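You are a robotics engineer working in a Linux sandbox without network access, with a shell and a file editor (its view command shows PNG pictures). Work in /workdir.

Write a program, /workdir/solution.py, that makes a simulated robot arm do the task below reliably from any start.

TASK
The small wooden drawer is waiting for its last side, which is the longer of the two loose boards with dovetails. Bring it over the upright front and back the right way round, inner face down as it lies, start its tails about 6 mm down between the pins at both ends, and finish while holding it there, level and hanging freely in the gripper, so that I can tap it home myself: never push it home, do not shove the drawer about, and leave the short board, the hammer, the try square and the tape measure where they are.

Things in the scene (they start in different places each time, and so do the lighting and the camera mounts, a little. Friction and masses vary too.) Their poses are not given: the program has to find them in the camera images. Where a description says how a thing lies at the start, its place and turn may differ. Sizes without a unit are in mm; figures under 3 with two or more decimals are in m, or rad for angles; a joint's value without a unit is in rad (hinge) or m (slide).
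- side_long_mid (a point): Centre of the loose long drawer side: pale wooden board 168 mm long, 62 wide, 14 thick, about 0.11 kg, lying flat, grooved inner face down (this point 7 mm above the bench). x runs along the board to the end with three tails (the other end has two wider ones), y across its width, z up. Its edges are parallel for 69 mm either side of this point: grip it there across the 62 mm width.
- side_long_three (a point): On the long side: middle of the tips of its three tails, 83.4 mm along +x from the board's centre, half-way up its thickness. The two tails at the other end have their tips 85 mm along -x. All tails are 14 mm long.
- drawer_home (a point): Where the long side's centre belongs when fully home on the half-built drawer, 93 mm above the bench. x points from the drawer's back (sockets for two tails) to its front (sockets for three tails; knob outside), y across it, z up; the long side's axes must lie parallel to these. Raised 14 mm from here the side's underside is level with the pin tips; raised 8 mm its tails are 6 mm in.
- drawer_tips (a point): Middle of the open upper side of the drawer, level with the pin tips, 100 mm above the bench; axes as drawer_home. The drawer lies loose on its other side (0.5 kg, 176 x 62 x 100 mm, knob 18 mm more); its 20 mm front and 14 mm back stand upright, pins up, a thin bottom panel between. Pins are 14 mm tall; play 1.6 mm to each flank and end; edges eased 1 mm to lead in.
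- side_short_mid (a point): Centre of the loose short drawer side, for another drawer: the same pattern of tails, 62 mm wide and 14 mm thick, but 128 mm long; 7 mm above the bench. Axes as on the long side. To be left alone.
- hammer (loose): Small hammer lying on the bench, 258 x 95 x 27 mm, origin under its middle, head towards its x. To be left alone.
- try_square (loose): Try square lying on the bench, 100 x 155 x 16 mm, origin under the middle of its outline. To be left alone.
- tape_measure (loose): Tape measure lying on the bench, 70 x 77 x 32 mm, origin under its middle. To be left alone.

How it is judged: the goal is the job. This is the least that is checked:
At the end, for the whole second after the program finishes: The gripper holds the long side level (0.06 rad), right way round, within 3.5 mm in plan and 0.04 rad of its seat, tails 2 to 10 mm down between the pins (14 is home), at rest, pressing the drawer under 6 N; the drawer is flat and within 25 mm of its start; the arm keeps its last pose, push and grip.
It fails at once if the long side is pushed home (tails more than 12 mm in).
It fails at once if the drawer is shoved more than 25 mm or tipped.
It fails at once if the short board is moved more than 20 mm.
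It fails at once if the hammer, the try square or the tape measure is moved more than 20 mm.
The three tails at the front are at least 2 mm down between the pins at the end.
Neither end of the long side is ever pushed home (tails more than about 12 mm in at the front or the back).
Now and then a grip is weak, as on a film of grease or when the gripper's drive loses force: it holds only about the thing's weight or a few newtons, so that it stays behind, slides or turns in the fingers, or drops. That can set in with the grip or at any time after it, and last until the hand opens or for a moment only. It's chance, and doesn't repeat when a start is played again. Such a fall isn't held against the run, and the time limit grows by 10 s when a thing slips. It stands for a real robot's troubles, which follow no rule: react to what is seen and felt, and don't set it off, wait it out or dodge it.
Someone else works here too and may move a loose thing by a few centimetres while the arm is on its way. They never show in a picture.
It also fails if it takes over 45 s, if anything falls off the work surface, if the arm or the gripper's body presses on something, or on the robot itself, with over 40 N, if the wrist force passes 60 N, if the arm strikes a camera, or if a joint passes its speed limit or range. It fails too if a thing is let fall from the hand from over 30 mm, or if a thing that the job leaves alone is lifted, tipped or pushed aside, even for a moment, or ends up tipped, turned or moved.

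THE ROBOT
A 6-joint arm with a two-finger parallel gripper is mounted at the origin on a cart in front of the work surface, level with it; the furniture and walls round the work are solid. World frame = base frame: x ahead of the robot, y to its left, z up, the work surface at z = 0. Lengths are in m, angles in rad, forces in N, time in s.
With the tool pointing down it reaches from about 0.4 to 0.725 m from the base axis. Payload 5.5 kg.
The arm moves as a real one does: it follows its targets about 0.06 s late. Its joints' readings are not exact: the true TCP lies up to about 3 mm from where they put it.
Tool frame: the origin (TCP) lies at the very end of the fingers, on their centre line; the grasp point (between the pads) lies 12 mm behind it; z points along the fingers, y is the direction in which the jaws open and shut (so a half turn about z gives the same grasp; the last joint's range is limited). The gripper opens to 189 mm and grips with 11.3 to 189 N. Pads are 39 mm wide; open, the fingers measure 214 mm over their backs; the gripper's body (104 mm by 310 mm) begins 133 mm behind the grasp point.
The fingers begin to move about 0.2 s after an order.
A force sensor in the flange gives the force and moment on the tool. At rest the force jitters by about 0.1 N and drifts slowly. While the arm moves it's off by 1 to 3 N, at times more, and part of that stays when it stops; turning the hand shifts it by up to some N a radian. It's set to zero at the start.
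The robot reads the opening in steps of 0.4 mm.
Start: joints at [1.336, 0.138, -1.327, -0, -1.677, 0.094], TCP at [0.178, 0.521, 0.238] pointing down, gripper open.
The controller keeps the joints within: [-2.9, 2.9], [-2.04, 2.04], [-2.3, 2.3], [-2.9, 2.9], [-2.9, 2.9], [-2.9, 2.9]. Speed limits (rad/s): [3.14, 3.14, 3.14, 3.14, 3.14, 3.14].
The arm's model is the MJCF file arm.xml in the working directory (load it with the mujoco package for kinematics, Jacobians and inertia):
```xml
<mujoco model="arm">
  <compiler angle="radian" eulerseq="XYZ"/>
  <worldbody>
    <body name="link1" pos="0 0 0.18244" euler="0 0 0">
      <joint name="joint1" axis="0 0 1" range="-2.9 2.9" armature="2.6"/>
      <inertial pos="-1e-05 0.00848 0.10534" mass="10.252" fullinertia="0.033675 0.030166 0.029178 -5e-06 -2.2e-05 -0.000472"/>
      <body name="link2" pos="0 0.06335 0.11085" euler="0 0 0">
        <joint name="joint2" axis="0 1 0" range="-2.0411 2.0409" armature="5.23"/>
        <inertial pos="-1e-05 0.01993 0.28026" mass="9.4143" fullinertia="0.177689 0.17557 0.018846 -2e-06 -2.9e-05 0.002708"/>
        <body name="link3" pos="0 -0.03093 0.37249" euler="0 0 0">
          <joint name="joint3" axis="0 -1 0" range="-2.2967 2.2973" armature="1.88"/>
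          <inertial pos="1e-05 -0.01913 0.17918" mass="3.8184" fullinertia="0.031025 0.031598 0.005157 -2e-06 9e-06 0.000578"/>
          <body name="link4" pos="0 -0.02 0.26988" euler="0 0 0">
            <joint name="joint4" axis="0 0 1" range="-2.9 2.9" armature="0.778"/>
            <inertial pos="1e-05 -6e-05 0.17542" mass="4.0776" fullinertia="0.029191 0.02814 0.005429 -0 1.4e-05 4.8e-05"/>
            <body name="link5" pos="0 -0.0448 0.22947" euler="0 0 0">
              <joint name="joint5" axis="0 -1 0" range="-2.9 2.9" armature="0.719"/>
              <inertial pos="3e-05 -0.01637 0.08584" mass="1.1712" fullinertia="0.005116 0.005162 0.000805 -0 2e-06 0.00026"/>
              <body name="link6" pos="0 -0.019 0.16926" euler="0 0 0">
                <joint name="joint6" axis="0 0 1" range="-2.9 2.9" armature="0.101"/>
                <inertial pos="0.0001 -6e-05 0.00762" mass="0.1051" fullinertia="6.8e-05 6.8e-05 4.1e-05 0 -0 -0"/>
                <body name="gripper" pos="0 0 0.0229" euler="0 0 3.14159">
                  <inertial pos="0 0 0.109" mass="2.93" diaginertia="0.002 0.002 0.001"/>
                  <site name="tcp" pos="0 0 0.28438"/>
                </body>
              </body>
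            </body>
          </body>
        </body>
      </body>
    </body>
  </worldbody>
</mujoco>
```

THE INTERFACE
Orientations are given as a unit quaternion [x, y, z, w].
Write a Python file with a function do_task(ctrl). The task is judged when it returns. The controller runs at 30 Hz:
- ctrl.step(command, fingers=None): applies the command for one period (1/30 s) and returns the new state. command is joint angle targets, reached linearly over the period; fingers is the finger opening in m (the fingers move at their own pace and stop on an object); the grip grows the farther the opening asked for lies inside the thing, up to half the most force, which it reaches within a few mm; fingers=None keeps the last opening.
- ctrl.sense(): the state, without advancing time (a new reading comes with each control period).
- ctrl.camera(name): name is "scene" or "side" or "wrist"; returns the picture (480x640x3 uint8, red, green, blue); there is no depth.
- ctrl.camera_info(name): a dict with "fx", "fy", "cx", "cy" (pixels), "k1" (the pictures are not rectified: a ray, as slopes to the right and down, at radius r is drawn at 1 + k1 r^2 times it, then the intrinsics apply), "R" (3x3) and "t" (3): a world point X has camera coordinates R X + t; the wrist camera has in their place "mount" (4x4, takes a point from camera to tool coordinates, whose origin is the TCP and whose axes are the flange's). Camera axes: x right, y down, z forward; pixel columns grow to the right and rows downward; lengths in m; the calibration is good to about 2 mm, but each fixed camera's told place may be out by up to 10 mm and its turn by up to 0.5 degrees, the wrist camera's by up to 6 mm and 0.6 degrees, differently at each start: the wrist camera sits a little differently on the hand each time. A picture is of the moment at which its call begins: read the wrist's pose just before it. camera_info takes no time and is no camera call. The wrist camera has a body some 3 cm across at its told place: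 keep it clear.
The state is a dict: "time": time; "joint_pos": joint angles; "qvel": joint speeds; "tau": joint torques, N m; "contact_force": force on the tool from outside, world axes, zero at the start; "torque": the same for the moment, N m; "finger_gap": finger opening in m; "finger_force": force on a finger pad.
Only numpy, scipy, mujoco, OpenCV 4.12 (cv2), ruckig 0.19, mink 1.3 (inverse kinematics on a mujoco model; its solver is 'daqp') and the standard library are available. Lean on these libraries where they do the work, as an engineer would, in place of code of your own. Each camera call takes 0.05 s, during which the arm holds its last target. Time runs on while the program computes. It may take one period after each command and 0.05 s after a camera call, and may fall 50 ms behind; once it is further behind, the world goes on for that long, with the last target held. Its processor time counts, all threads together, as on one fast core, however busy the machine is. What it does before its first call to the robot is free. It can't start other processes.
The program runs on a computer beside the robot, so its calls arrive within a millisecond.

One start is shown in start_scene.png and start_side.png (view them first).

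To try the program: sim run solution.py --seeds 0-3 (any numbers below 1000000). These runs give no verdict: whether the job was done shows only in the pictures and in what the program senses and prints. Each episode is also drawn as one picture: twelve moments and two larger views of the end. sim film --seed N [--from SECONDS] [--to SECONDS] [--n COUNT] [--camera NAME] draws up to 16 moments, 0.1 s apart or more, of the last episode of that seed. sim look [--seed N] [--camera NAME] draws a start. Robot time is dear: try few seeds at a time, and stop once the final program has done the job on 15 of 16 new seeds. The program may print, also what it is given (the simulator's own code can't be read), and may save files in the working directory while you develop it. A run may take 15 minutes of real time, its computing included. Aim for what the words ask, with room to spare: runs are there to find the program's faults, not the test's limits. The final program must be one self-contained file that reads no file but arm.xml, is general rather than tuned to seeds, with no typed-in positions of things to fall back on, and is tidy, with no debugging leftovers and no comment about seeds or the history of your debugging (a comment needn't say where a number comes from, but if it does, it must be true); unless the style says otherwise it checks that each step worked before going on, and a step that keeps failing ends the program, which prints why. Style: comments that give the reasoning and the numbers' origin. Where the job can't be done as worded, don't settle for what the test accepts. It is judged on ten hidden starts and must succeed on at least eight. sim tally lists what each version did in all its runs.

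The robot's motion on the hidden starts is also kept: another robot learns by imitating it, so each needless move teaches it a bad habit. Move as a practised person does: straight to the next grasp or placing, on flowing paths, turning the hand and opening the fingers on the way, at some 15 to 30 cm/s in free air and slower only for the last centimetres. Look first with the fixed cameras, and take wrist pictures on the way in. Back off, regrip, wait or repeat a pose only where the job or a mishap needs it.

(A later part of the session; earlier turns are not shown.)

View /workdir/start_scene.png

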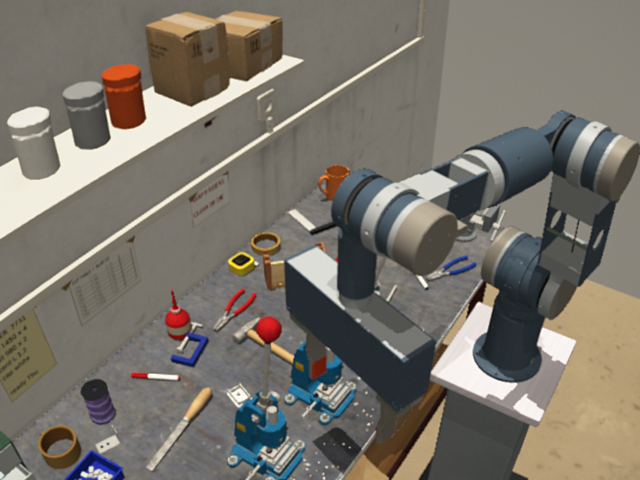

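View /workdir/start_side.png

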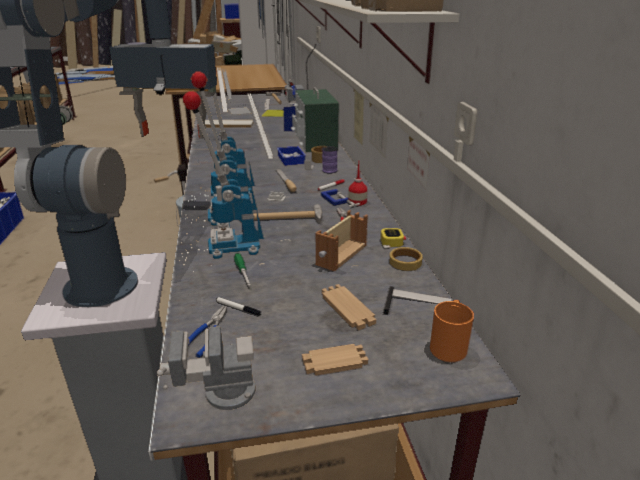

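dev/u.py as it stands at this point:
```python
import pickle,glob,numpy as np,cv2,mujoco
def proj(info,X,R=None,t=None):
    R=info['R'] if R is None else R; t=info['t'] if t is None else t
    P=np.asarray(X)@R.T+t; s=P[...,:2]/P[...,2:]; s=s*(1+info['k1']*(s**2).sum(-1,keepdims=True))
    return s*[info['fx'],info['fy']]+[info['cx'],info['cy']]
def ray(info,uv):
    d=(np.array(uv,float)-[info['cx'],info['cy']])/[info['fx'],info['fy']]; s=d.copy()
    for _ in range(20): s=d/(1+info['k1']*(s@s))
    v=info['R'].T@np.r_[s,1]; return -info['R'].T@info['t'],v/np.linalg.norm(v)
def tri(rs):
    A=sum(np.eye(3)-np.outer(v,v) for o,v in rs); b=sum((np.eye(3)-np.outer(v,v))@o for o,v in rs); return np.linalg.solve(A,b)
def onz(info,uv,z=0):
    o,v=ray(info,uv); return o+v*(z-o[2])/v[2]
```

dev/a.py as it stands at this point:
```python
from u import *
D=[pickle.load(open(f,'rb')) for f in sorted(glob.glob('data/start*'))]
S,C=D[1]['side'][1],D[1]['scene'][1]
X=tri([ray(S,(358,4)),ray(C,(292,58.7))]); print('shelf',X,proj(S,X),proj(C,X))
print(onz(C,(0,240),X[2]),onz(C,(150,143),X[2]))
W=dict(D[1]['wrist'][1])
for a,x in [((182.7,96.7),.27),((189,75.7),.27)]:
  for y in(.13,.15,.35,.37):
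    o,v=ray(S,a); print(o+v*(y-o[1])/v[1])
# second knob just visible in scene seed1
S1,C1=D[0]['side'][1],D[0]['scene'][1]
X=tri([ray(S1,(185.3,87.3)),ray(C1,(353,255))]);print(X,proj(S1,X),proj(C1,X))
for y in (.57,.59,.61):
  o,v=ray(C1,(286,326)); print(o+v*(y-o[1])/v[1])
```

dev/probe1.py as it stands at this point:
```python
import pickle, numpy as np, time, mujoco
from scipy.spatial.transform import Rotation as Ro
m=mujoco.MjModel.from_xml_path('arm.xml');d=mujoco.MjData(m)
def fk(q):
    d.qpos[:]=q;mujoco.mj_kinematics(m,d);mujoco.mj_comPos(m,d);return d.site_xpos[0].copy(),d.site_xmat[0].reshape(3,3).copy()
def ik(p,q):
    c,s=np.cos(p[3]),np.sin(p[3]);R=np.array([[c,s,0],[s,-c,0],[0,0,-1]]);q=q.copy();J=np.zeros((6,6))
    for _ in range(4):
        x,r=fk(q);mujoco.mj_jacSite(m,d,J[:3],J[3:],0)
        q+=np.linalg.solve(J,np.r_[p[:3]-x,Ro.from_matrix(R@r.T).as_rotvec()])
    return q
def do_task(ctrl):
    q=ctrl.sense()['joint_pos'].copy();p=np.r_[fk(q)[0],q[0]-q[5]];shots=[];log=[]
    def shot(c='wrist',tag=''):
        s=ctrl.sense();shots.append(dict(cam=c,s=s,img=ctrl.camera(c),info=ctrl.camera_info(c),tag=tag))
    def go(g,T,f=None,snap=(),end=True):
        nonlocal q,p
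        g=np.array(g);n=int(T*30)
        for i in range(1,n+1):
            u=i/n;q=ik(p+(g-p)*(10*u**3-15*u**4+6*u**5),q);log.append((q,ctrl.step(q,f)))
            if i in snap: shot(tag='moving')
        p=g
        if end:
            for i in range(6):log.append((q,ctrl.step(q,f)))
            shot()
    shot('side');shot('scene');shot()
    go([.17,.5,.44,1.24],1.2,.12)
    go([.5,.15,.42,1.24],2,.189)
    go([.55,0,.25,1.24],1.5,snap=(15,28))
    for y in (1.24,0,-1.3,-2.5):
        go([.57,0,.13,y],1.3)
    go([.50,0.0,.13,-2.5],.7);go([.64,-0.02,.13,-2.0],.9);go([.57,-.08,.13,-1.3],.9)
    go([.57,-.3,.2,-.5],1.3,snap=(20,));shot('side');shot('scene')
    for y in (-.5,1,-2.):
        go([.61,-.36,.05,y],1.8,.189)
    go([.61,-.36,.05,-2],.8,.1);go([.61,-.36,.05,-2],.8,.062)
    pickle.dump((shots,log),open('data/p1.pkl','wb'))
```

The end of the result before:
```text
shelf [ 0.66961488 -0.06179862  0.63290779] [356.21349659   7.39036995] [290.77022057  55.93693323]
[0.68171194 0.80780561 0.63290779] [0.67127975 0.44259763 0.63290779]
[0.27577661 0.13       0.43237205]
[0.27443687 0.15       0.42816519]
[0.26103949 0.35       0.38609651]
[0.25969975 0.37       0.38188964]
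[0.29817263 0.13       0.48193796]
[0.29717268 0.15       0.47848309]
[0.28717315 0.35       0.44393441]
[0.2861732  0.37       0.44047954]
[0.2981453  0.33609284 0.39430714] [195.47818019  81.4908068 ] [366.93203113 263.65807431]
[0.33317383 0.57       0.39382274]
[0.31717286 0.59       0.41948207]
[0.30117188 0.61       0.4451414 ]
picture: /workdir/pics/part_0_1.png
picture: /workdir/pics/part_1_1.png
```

```bash
cd /workdir; python - <<'E'
s=open('dev/probe1.py').read()
a=s.index("    go([.17,.5,.44");b=s.index("    go([.57,-.3,.2")
s=s[:a]+"""    go([.17,.48,.48,1.24],1.3,.1);shot('side');shot('scene')
    go([.42,0,.48,1.24],2.2,.189,snap=(22,30,38));shot('side');shot('scene')
    go([.47,-.03,.25,1.24],1.3,snap=(15,25))
    for y in (1.24,0,-1.3,-2.5):
        go([.56,0,.125,y],1.3)
    go([.49,0.0,.125,-2.5],.7);go([.57,-.08,.125,-1.3],1.2);go([.57,.06,.125,-.8],1.)
"""+s[b:]
s=s.replace("[.57,-.3,.2,-.5],1.3","[.57,-.3,.2,-.5],1.6")
open('dev/probe1.py','w').write(s)
E
sim run dev/probe1.py --seeds 1
python - <<'E'
import pickle,cv2,numpy as np
sh,log=pickle.load(open('data/p1.pkl','rb'))
I=[s['img'][...,::-1].copy() for s in sh]
for k,i in enumerate(I): cv2.putText(i,str(k),(5,25),0,1,(0,255,255),2)
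print(len(I))
while len(I)%4: I.append(0*I[0])
cv2.imwrite('m.png',cv2.resize(np.vstack([np.hstack(I[k:k+4]) for k in range(0,16,4)]),None,fx=.75,fy=.75,interpolation=cv2.INTER_AREA))
cv2.imwrite('m2.png',cv2.resize(np.vstack([np.hstack(I[k:k+4]) for k in range(16,len(I),4)]),None,fx=.75,fy=.75,interpolation=cv2.INTER_AREA))
E
```

View /workdir/m.png

View /workdir/m2.png

```text
seed 1: ran (27.55 s)
  peaks (forces smoothed over 0.04 s; joint_speed as a share of its limit): {'wrist_N': 13.23, 'joint_speed': 0.99}
seed 1 drawn, picture: /workdir/pics/film_4_1.png
1 run
31
```

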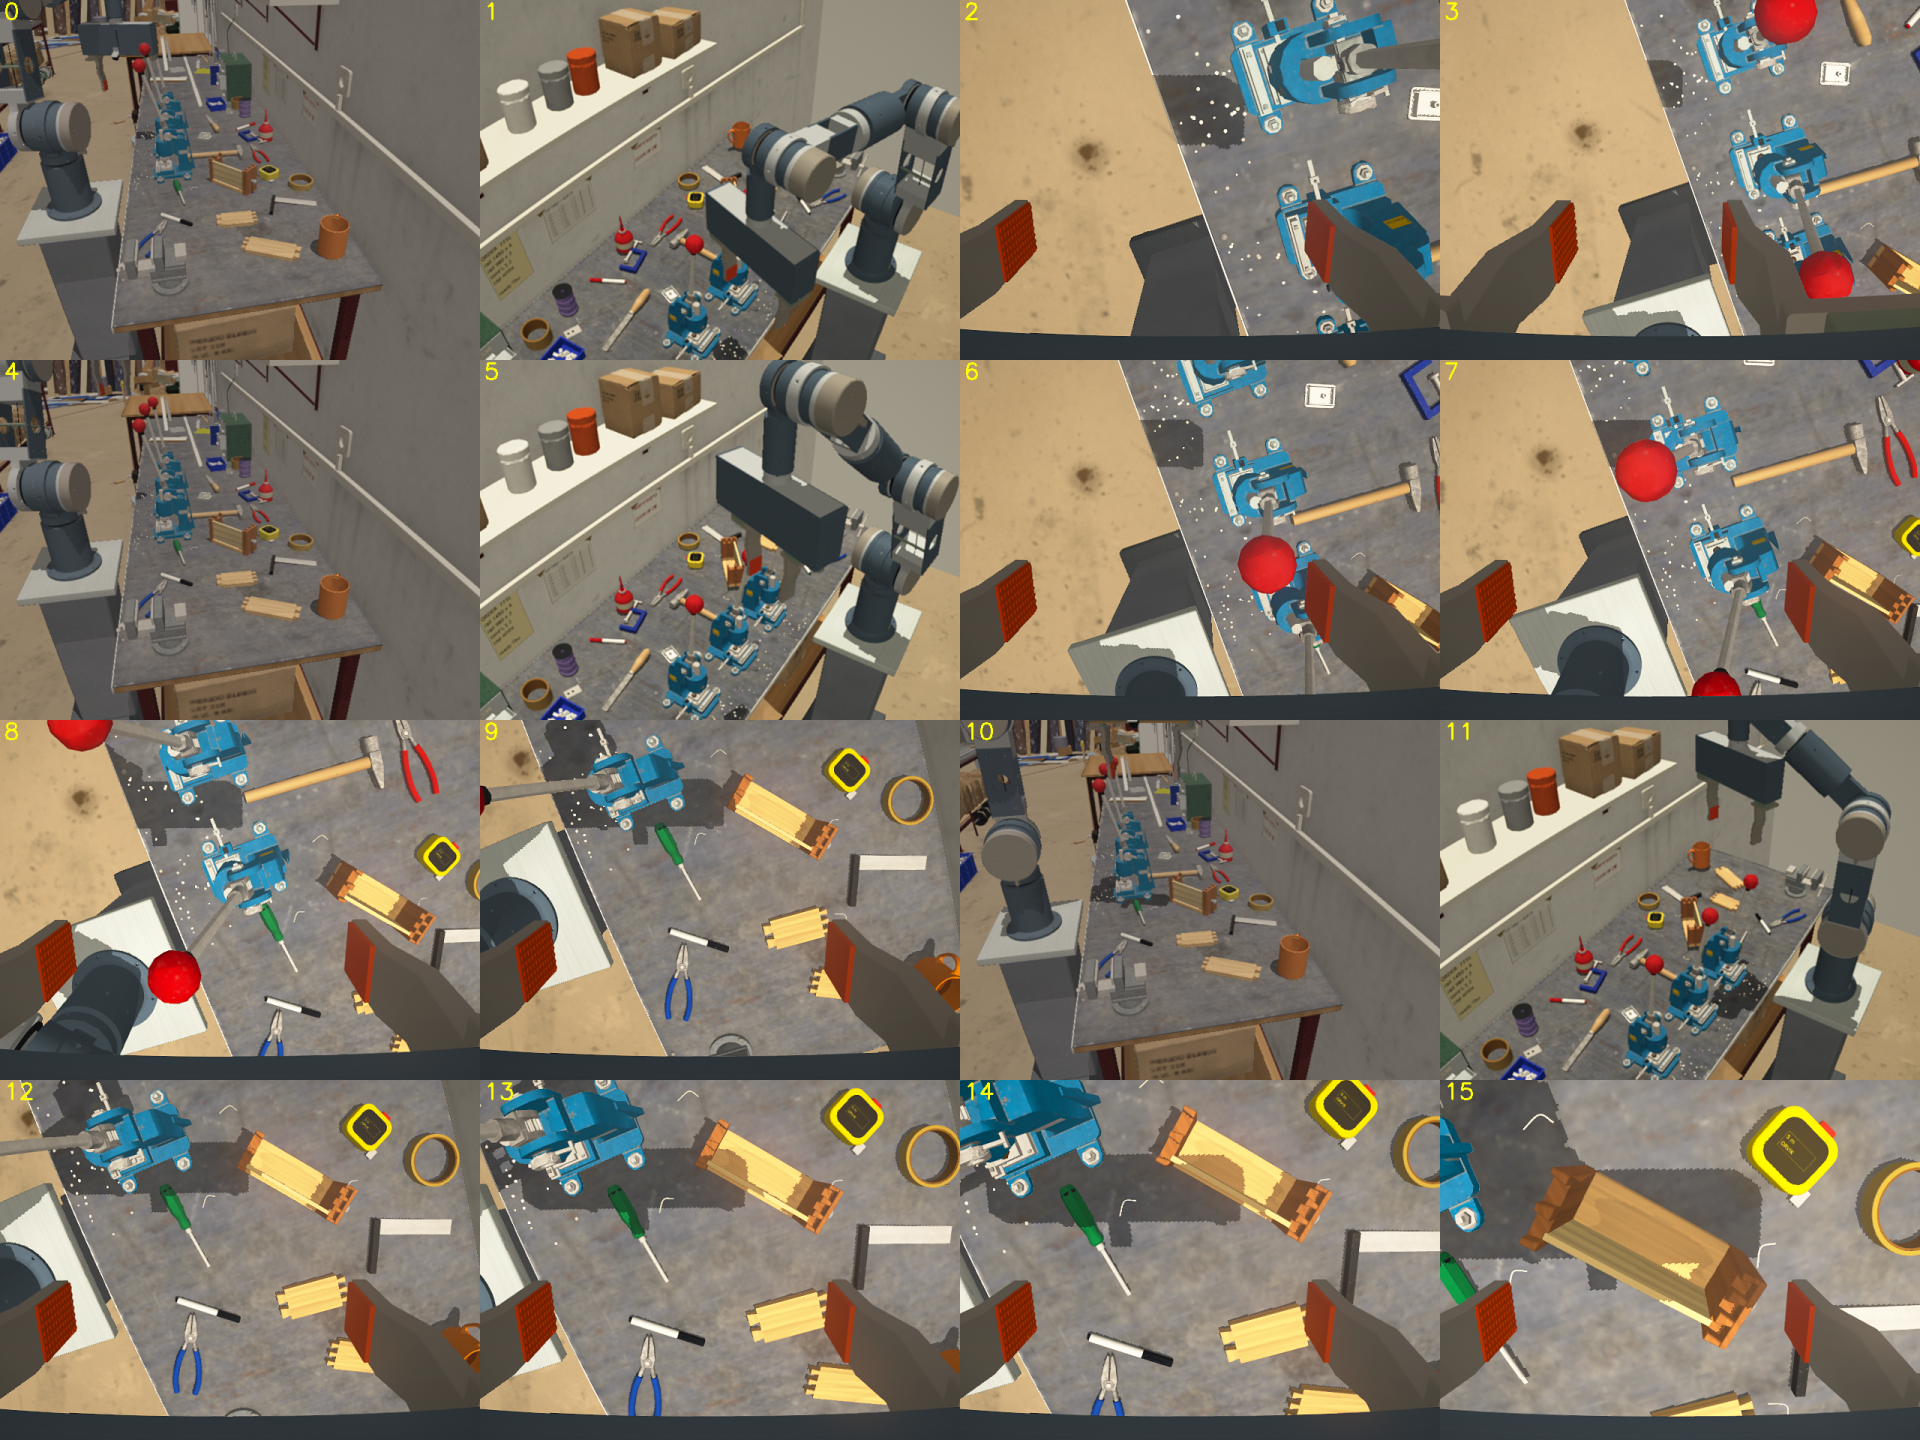

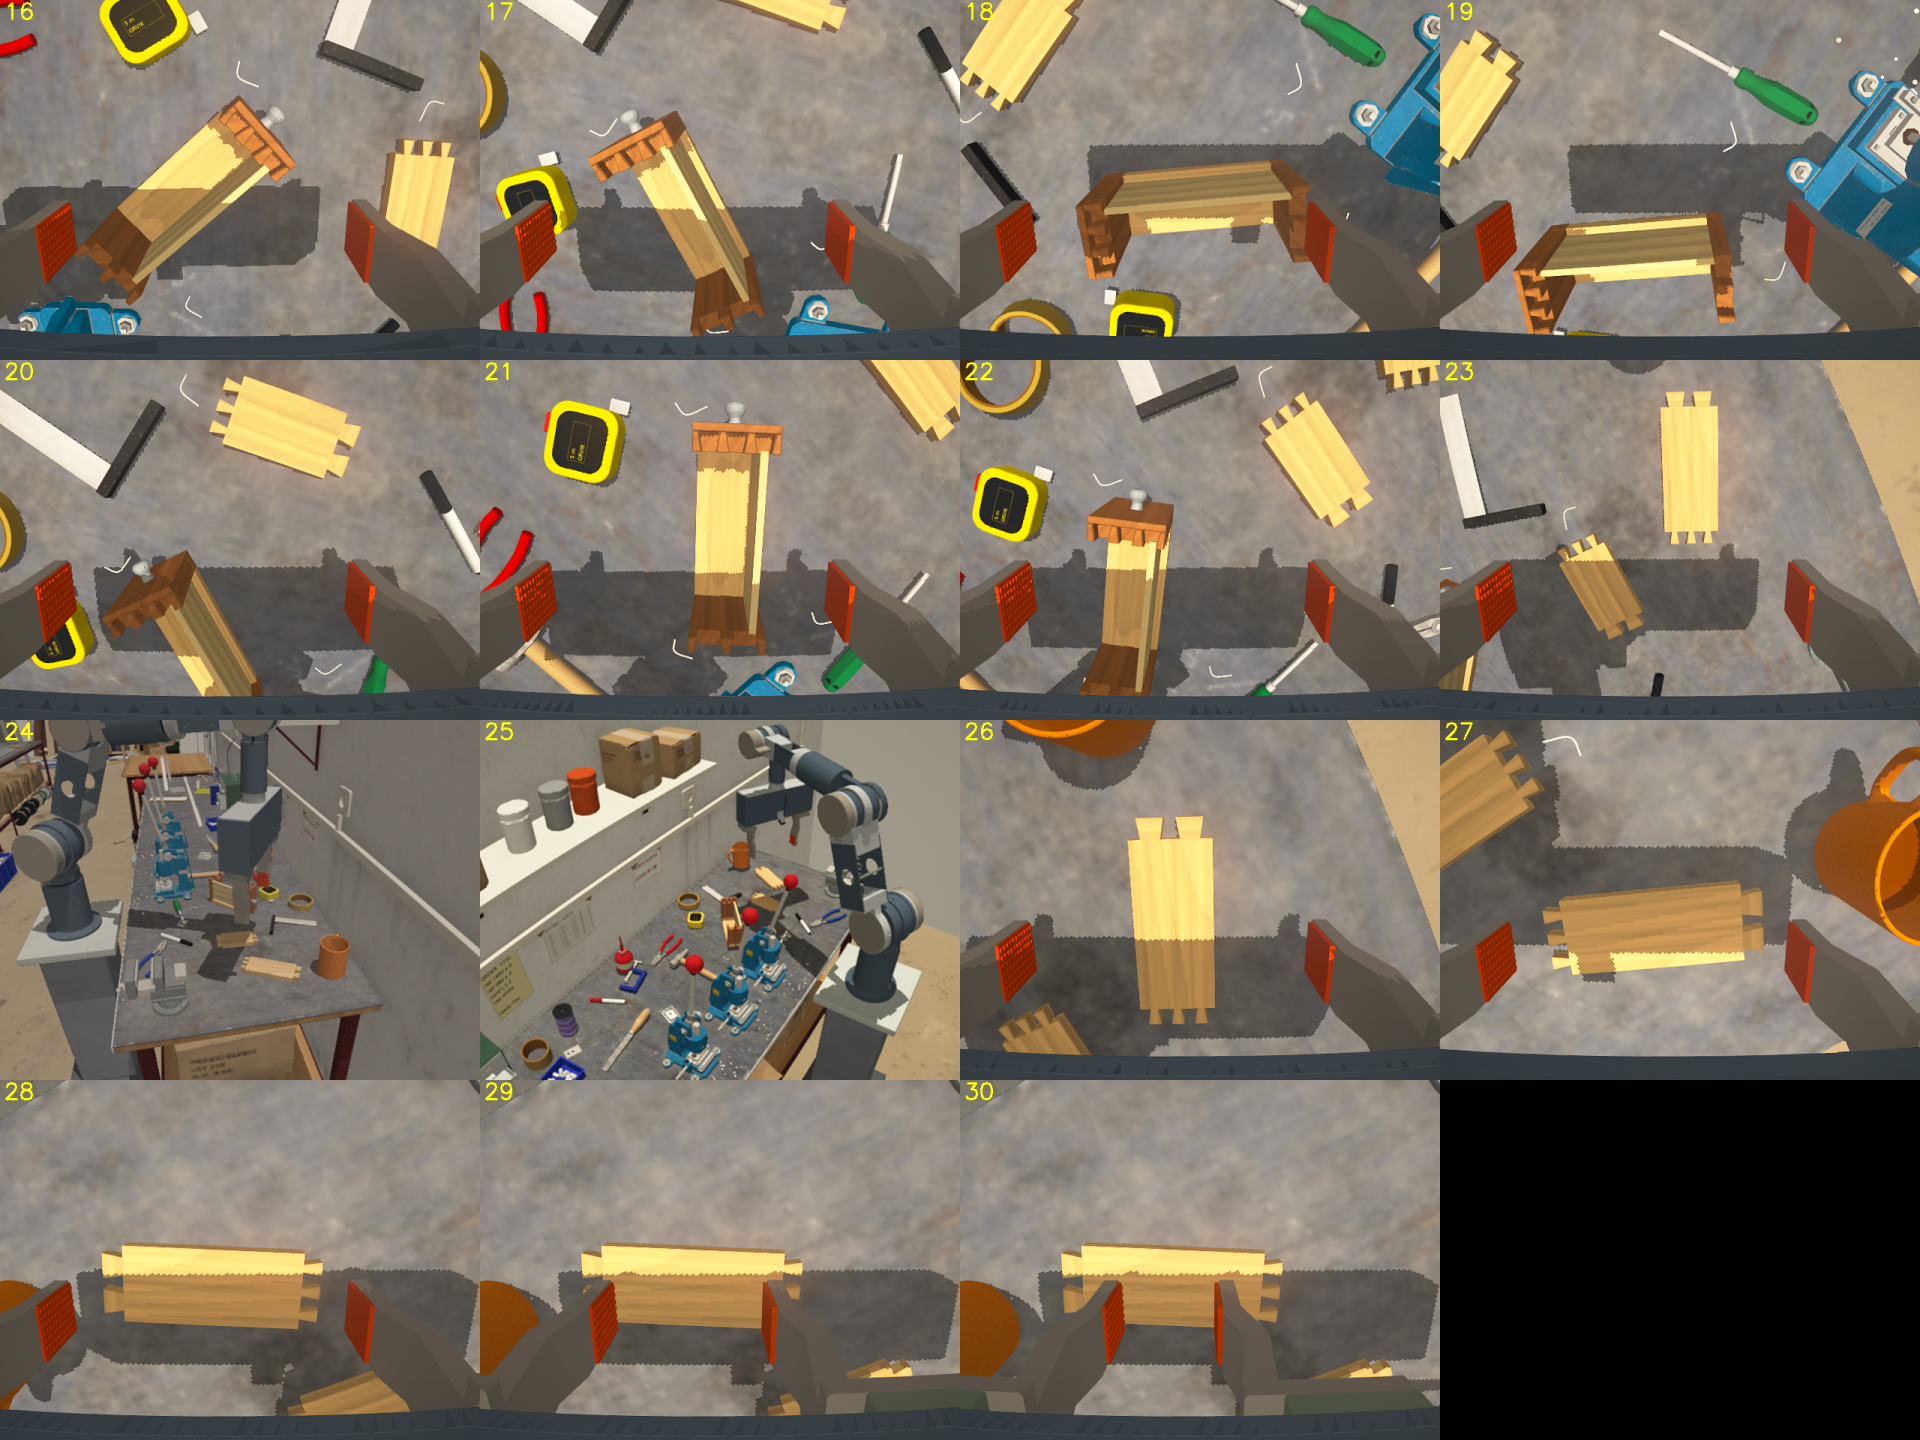

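```bash
cd /workdir; cat >> dev/u.py <<'E'
_m=mujoco.MjModel.from_xml_path('/workdir/arm.xml');_d=mujoco.MjData(_m)
def fk(q):
    _d.qpos[:]=q;mujoco.mj_kinematics(_m,_d);T=np.eye(4);T[:3,3]=_d.site_xpos[0];T[:3,:3]=_d.site_xmat[0].reshape(3,3);return T
def winfo(s):
    i=dict(s['info'])
    if 'mount' in i:
        T=np.linalg.inv(fk(s['s']['joint_pos'])@i['mount']);i['R']=T[:3,:3];i['t']=T[:3,3]
    return i
def crop(img,x,y,w,h,k,grid=True):
    c=cv2.resize(img[y:y+h,x:x+w,::-1],None,fx=k,fy=k,interpolation=cv2.INTER_CUBIC)
    if grid:
        for u in range((x//10+1)*10,x+w,10): cv2.putText(c,str(u),(int((u-x+.5)*k)-12,12),0,.4,(255,255,0),1);cv2.line(c,(int((u-x+.5)*k),14),(int((u-x+.5)*k),22),(255,255,0))
        for v in range((y//10+1)*10,y+h,10): cv2.putText(c,str(v),(0,int((v-y+.5)*k)+4),0,.4,(255,255,0),1);cv2.line(c,(26,int((v-y+.5)*k)),(34,int((v-y+.5)*k)),(255,255,0))
    return c
E
cat > dev/a.py <<'E'
from u import *
sh,log=pickle.load(open('data/p1.pkl','rb'))
for a,b in [((1099.5-960,785.5-720),(1751-1440,881.5-720)),((1105-960,768.5-720),(1710.5-1440,915.5-720)),((1112-960,763-720),(1654.5-1440,964.5-720))]:
    a=np.array(a)/.75;b=np.array(b)/.75
    X=tri([ray(sh[10]['info'],a),ray(sh[11]['info'],b)]);print(X,proj(sh[10]['info'],X)-a)
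cv2.imwrite('m.png',np.vstack([np.hstack([crop(sh[21]['img'],270,50,150,100,6),crop(sh[21]['img'],260,300,150,100,6)]),np.hstack([crop(sh[17]['img'],135,140,150,100,6),crop(sh[15]['img'],100,105,150,130,6)[120:720]]),np.hstack([crop(sh[16]['img'],260,125,150,120,6),crop(sh[18]['img'],130,255,150,120,6)])]))
cv2.imwrite('m2.png',np.vstack([np.hstack([crop(sh[26]['img'],210,110,150,80,6),crop(sh[26]['img'],215,345,150,80,6)]),np.hstack([crop(sh[19]['img'],80,290,150,160,6),crop(sh[19]['img'],290,275,150,160,6)])]))
E
python dev/a.py
```

View /workdir/m.png

View /workdir/m2.png

```text
[0.28055576 0.16278108 0.41921172] [-0.61898601  0.30296432]
[0.29376238 0.37466875 0.43289508] [-0.80122124  0.45965273]
[0.31845994 0.58706061 0.41536862] [ 0.27950213 -0.18212487]
```

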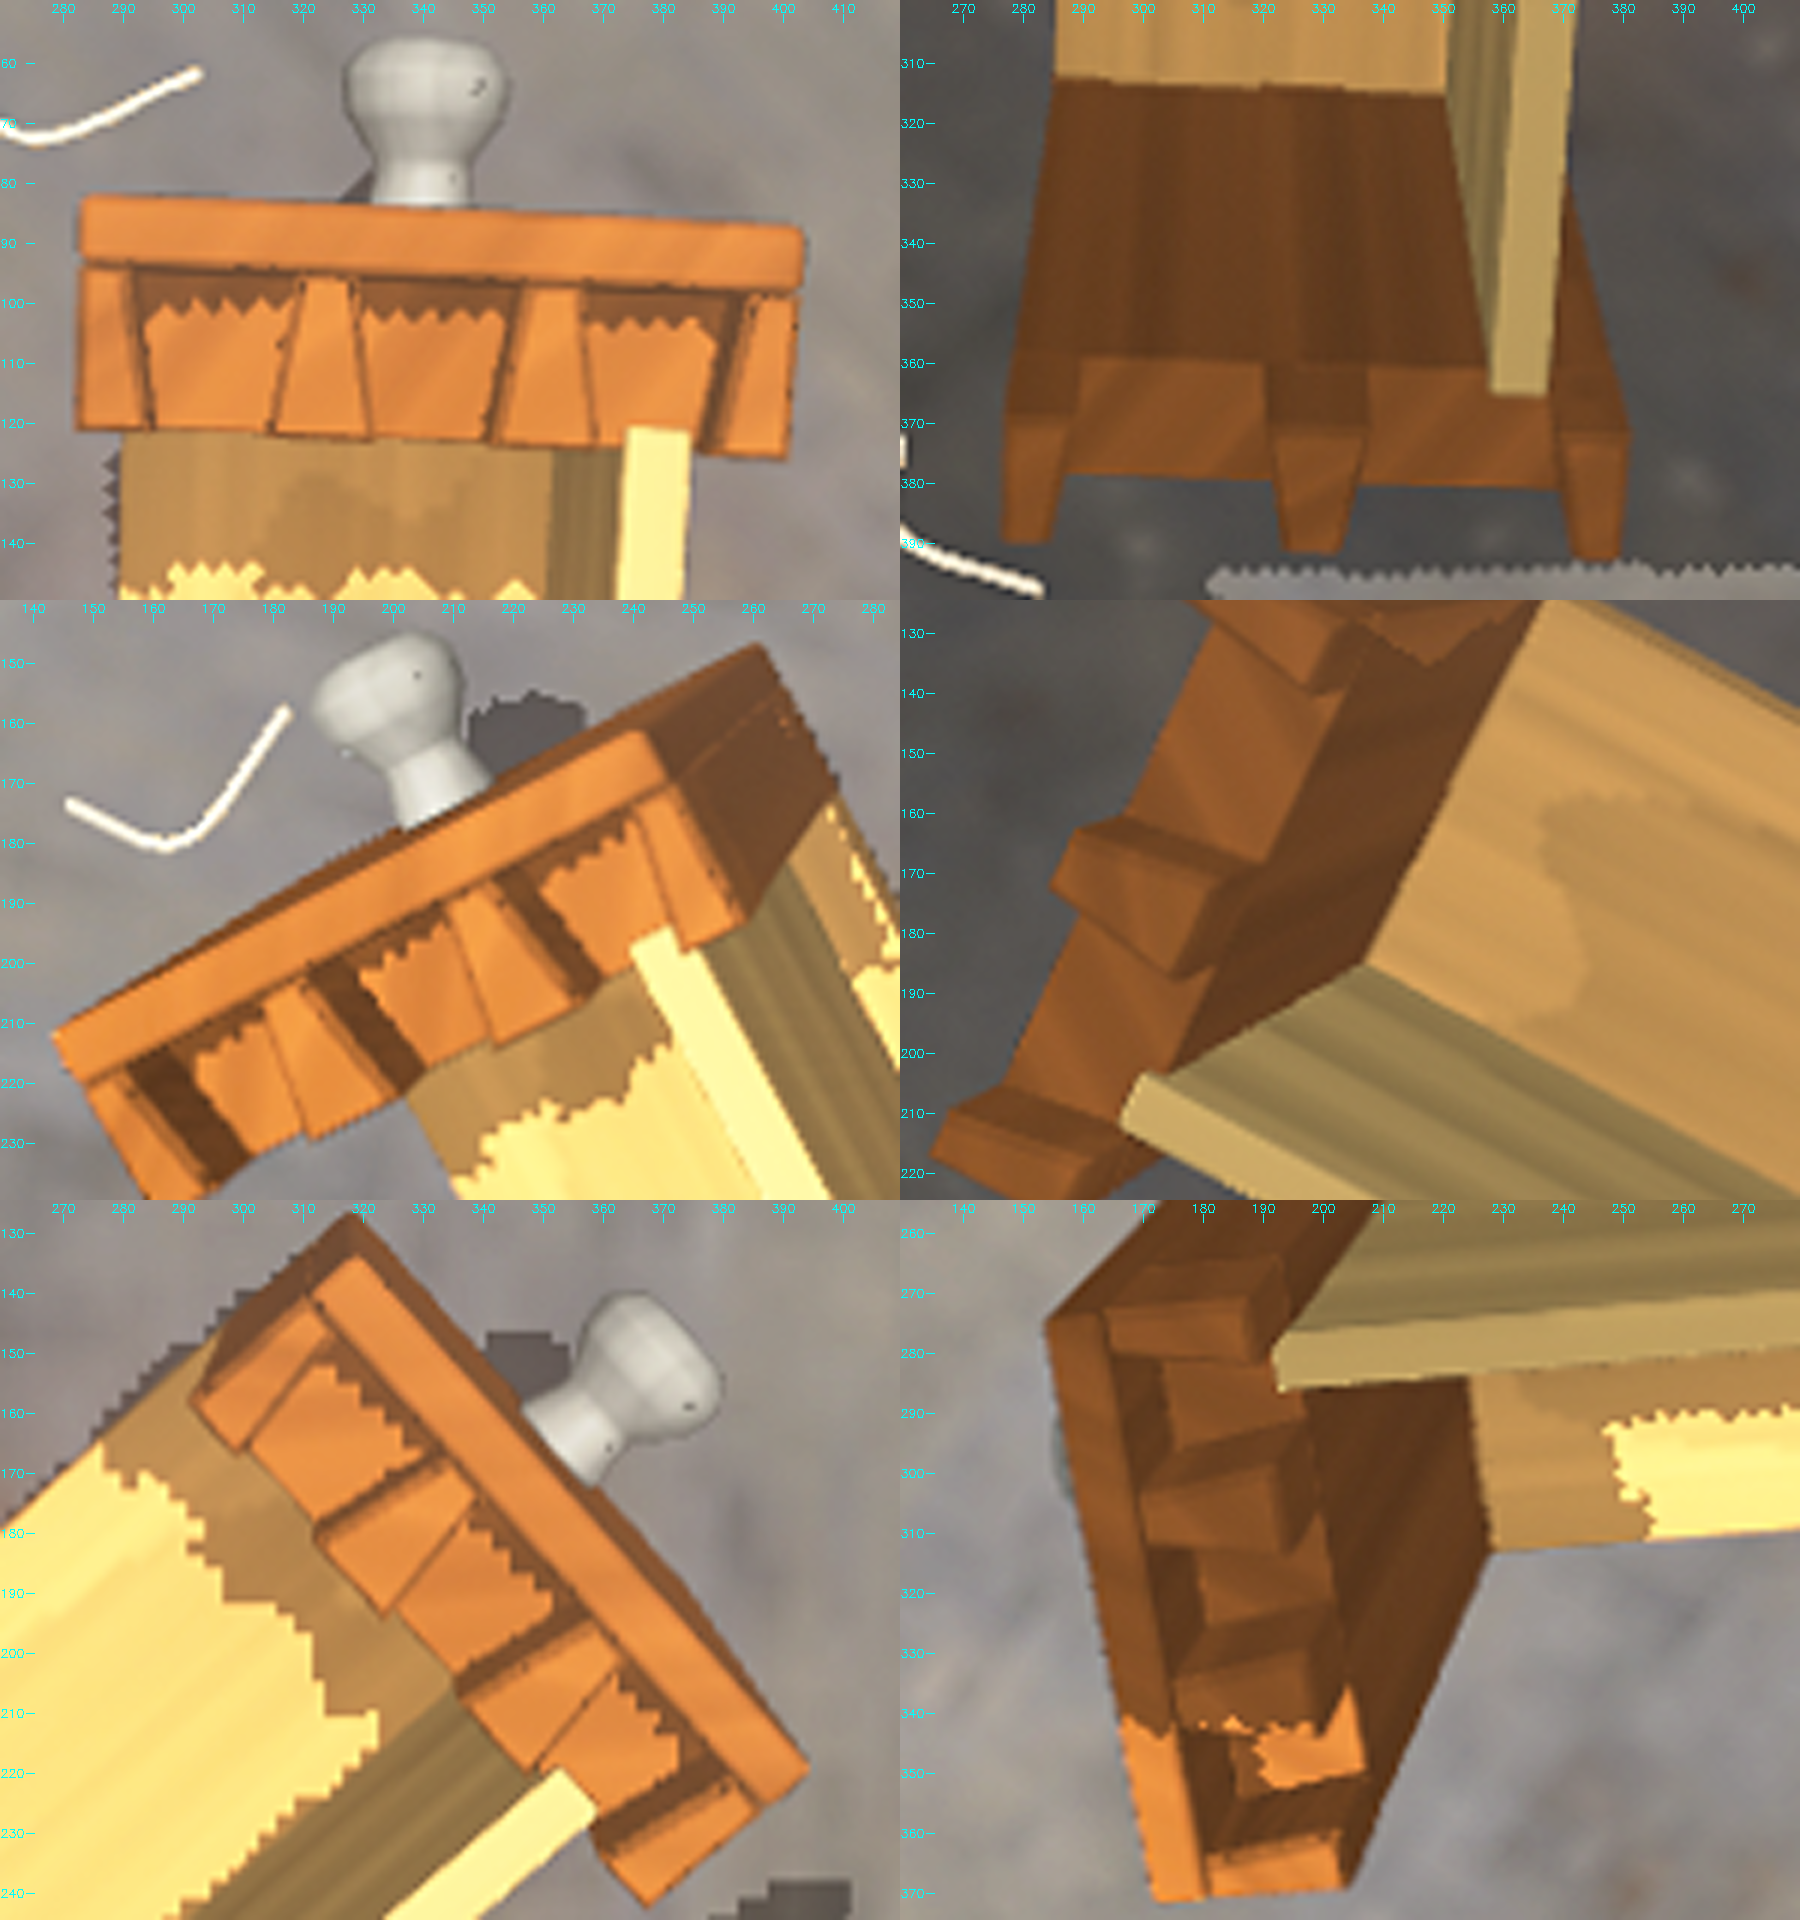

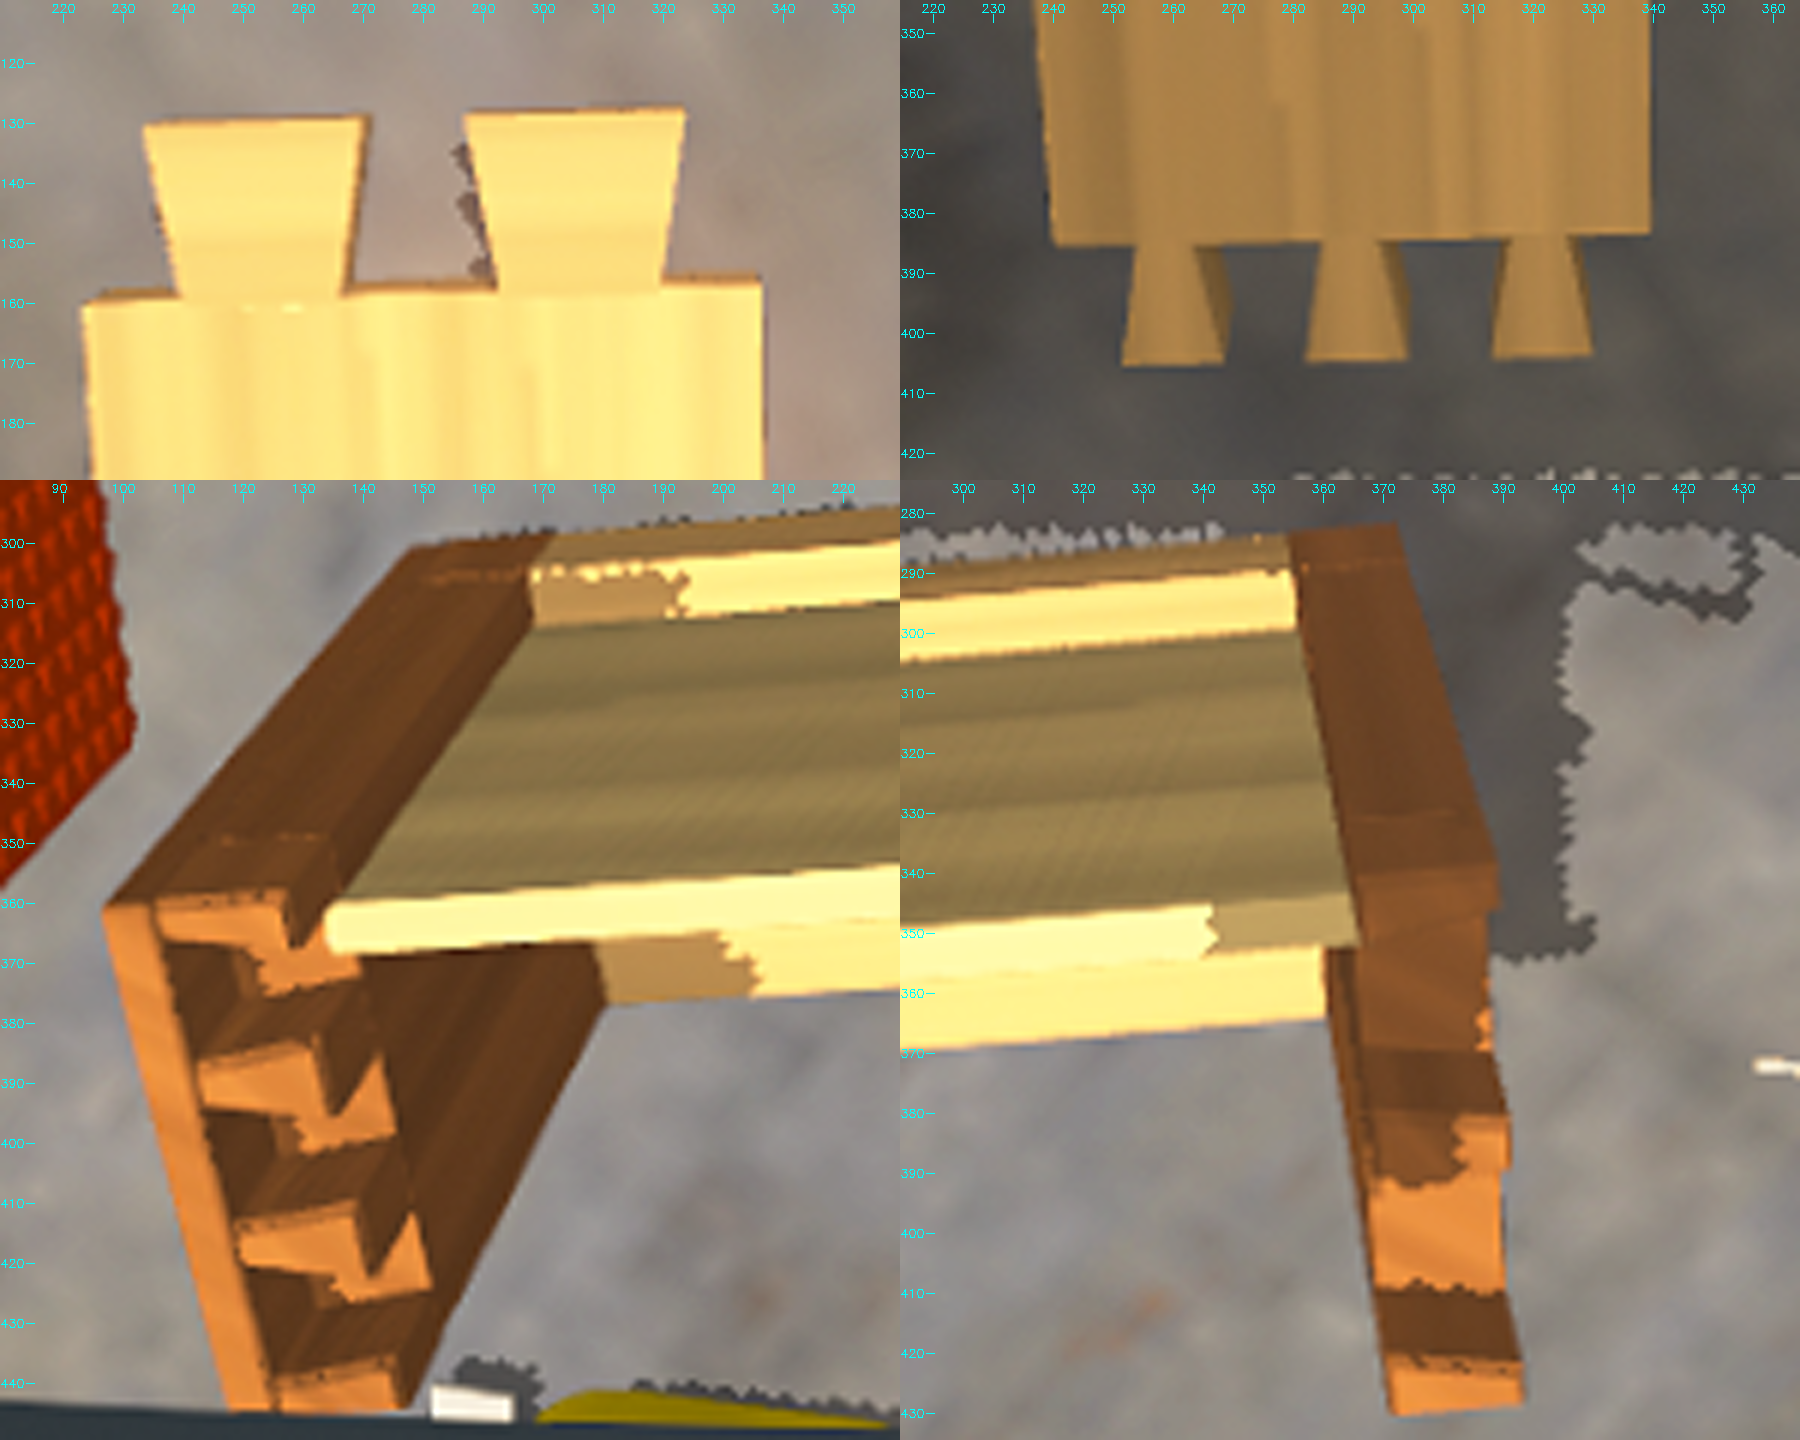

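```bash
cd /workdir; python -c "import matplotlib; print(matplotlib.__version__)"; cat > dev/a.py <<'E'
from u import *
np.set_printoptions(precision=4,suppress=True,linewidth=200)
sh,log=pickle.load(open('data/p1.pkl','rb'))
for k in range(68,84):
    q,s=log[k];print(round(s['time'],3),fk(q)[:3,3],fk(s['joint_pos'])[:3,3],s['qvel'][0].round(3),s['contact_force'])
for s in sh:
    if s['cam']=='wrist':
        q=[l[0] for l in log if l[1]['time']<=s['s']['time']+1e-6]
        if q: print(round(s['s']['time'],2),s['tag'],(fk(q[-1])[:3,3]-fk(s['s']['joint_pos'])[:3,3])*1e3,s['s']['contact_force'],s['s']['torque'],s['s']['finger_gap'])
print([round(l[1]['finger_gap'],4) for l in log[-62:]])
def col(k,pts):
    for n,(u,v) in pts.items():
        c=sh[k]['img'][v-1:v+2,u-1:u+2].reshape(-1,3).mean(0);print(k,n,c.round(),(c[1]/c[0]).round(2),(c[2]/c[0]).round(2))
col(21,dict(bench=(200,200),shadow=(200,330),darklit=(340,90),darksh=(300,340),darktop=(300,370),palelit=(320,200),palesh=(320,300),panellit=(378,150),panelsh=(363,340),panelside=(366,140),pad=(75,300),finger=(30,360),tape=(90,110)))
col(0,dict(bench=(300,370),dark=(333,240),pale=(362,330),panel=(305,236),mug=(445,325),roll=(400,250),hammer=(280,205),floor=(120,140)))
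col(27,dict(mug=(560,170),mug2=(590,180),pale=(300,260),palelit=(330,320)))
E
python dev/a.py; for s in $(seq 100 159); do sim look --seed $s --camera side; done > looks.txt; tail -1 looks.txt
```

```text
2.65 [0.2342 0.3568 0.48  ] [0.2266 0.3715 0.4813] -0.54 [-3.0635  9.2508 -0.1298]
2.683 [0.2404 0.3449 0.48  ] [0.2319 0.362  0.4809] -0.678 [-1.2652  4.1656 -0.1898]
2.717 [0.2468 0.3326 0.48  ] [0.2377 0.3507 0.4809] -0.766 [-0.3834  1.3616  0.2746]
2.75 [0.2533 0.32   0.48  ] [0.2438 0.3386 0.4811] -0.832 [-0.6632  0.9544  1.8268]
2.783 [0.26   0.3071 0.48  ] [0.2503 0.3261 0.4813] -0.887 [-0.4713  1.4882  2.5605]
2.817 [0.2669 0.294  0.48  ] [0.2569 0.3133 0.4814] -0.938 [-1.2624  0.1612  1.804 ]
2.85 [0.2738 0.2807 0.48  ] [0.2638 0.3004 0.4815] -0.988 [0.4817 0.4594 0.2759]
2.933 [0.2808 0.2672 0.48  ] [0.2744 0.2802 0.482 ] -0.53 [-8.6941 12.327   2.6077]
2.967 [0.2879 0.2536 0.48  ] [0.2791 0.2715 0.4815] -0.849 [-5.3797  8.2959 -0.5877]
3.0 [0.295 0.24  0.48 ] [0.2854 0.26   0.4813] -1.026 [-2.8553  3.5198 -0.7699]
3.033 [0.3021 0.2264 0.48  ] [0.2924 0.2473 0.4813] -1.114 [ 0.2493  1.1419 -0.3261]
3.067 [0.3092 0.2128 0.48  ] [0.2996 0.234  0.4814] -1.161 [-0.9991  0.2934 -0.3484]
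3.1 [0.3162 0.1993 0.48  ] [0.3069 0.2205 0.4815] -1.184 [ 0.0539 -0.2521 -0.072 ]
3.133 [0.3231 0.186  0.48  ] [0.3141 0.2071 0.4815] -1.196 [-1.0138 -0.1337  1.2998]
3.167 [0.33   0.1729 0.48  ] [0.3212 0.1937 0.4816] -1.198 [ 0.1249 -0.0565  0.5936]
3.25 [0.3367 0.16   0.48  ] [0.3317 0.1731 0.4815] -0.595 [-5.6973 13.1252 -1.0265]
1.65  [ 0.5039  0.0417 -0.415 ] [ 0.0494  0.4492 -0.1641] [-0.012  -0.0077  0.0004] 0.099825
2.53 moving [  7.8384 -15.1916  -1.1583] [-1.2075  3.0309  0.3296] [0.1667 0.0793 0.0018] 0.18839699999999998
2.85 moving [ 10.0427 -19.7144  -1.4802] [0.4817 0.4594 0.2759] [0.0494 0.0233 0.0051] 0.18839699999999998
3.17 moving [  8.7835 -20.8132  -1.551 ] [ 0.1249 -0.0565  0.5936] [-0.0675 -0.0527 -0.0044] 0.18839699999999998
4.35  [ 0.3672 -0.002  -0.0157] [-0.3466  0.5663  0.0932] [ 0.0036 -0.0036  0.0156] 0.18839699999999998
5.0 moving [  0.5616  -2.2489 -15.7585] [-1.1989 -0.5248  2.7792] [ 0.0218  0.052  -0.0043] 0.18839699999999998
5.38 moving [  0.3323  -2.3064 -16.4931] [-0.2406 -0.8971 -2.3605] [-0.0247 -0.0348  0.0005] 0.18839699999999998
6.1  [-0.4264 -0.1113 -0.8406] [-0.1727  0.3625  0.4909] [ 0.0123 -0.0005  0.0009] 0.18839699999999998
7.65  [ 0.2969 -0.004   0.3165] [-0.105  -0.0411  0.0429] [ 0.0066 -0.0166  0.0139] 0.18839699999999998
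9.2  [ 0.0281 -0.0588  0.0618] [-5.8191  0.0091 -0.2686] [ 0.0107  0.0285 -0.0243] 0.18839699999999998
10.75  [ 0.0238 -0.0572  0.06  ] [-7.3715  5.9093  0.1234] [ 0.0323  0.029  -0.1183] 0.18839699999999998
12.3  [ 0.0199 -0.0583  0.0569] [-3.2013  9.0329  0.128 ] [ 0.0485  0.0035 -0.1588] 0.18839699999999998
13.25  [-0.9714 -0.1992 -0.4318] [-2.7604  9.1006  0.1767] [ 0.0633  0.0173 -0.1511] 0.18839699999999998
14.7  [ 0.5327 -1.1086  0.6243] [-7.0749  5.8486  0.0241] [ 0.0387  0.0276 -0.1275] 0.18839699999999998
15.95  [0.5335 0.3616 0.2487] [-7.8394  2.9846  0.0264] [ 0.0281  0.0341 -0.0895] 0.18839699999999998
16.67 moving [  0.2113 -20.8479   5.5244] [-7.5865  3.0366  0.5406] [ 0.1855  0.0385 -0.092 ] 0.18839699999999998
17.85  [ 0.0974  0.279  -0.2342] [-6.9496  2.2356 -0.0442] [ 0.0289  0.022  -0.0694] 0.18839699999999998
20.0  [-0.0191 -0.2551  0.0756] [-7.4149  1.9522 -0.0489] [ 0.014   0.0305 -0.0752] 0.18839699999999998
22.05  [-0.1191 -0.2124 -0.0266] [-0.8024 -0.4368  0.0786] [0.0031 0.0002 0.0062] 0.18839699999999998
24.1  [-0.1271 -0.2003 -0.035 ] [-5.5636  8.0166  0.2365] [ 0.0535  0.0133 -0.1653] 0.18839699999999998
25.15  [-0.0148 -0.2654  0.3277] [-5.5075  8.0519  0.1424] [ 0.0388  0.0112 -0.1657] 0.099825
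26.2  [-0.0097 -0.2628  0.331 ] [-5.4211  8.3459  0.0715] [ 0.0377  0.     -0.1604] 0.062072999999999996
[0.1884, 0.1884, 0.1884, 0.1884, 0.1884, 0.1884, 0.1884, 0.1884, 0.1851, 0.1782, 0.1699, 0.1608, 0.1514, 0.1416, 0.1314, 0.1216, 0.1118, 0.106, 0.1027, 0.1013, 0.1006, 0.1002, 0.1002, 0.1002, 0.1002, 0.1002, 0.1002, 0.0998, 0.0998, 0.0998, 0.0998, 0.0998, 0.0998, 0.0998, 0.0998, 0.0998, 0.0998, 0.0998, 0.0966, 0.09, 0.0813, 0.0726, 0.0672, 0.0646, 0.0632, 0.0628, 0.0624, 0.0621, 0.0621, 0.0621, 0.0621, 0.0621, 0.0621, 0.0621, 0.0621, 0.0621, 0.0621, 0.0621, 0.0621, 0.0621, 0.0621, 0.0621]
21 bench [151. 144. 136.] 0.96 0.9
21 shadow [81. 78. 74.] 0.96 0.92
21 darklit [226. 139.  70.] 0.62 0.31
21 darksh [96. 59. 30.] 0.61 0.31
21 darktop [135.  81.  39.] 0.6 0.29
21 palelit [254. 228. 130.] 0.9 0.51
21 palesh [185. 138.  78.] 0.75 0.42
21 panellit [254. 244. 158.] 0.96 0.62
21 panelsh [186. 155.  94.] 0.83 0.5
21 panelside [144. 112.  70.] 0.78 0.49
21 pad [176.  45.   0.] 0.26 0.0
21 finger [82. 75. 65.] 0.92 0.8
21 tape [253. 241.   0.] 0.95 0.0
0 bench [112. 107. 104.] 0.96 0.93
0 dark [107.  71.  49.] 0.67 0.46
0 pale [193. 159. 114.] 0.82 0.59
0 panel [124. 106.  76.] 0.86 0.62
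0 mug [136.  79.  40.] 0.58 0.3
0 roll [114.  92.  51.] 0.81 0.45
0 hammer [170. 140. 102.] 0.82 0.6
0 floor [147. 129. 104.] 0.88 0.71
27 mug [140.  72.  14.] 0.52 0.1
27 mug2 [253. 155.   0.] 0.61 0.0
27 pale [196. 147.  84.] 0.75 0.43
27 palelit [255. 244. 146.] 0.96 0.57
picture: /workdir/pics/look_71.png
Traceback (most recent call last):
  File "<string>", line 1, in <module>
    import matplotlib; print(matplotlib.__version__)
    ^^^^^^^^^^^^^^^^^
ModuleNotFoundError: No module named 'matplotlib'
```

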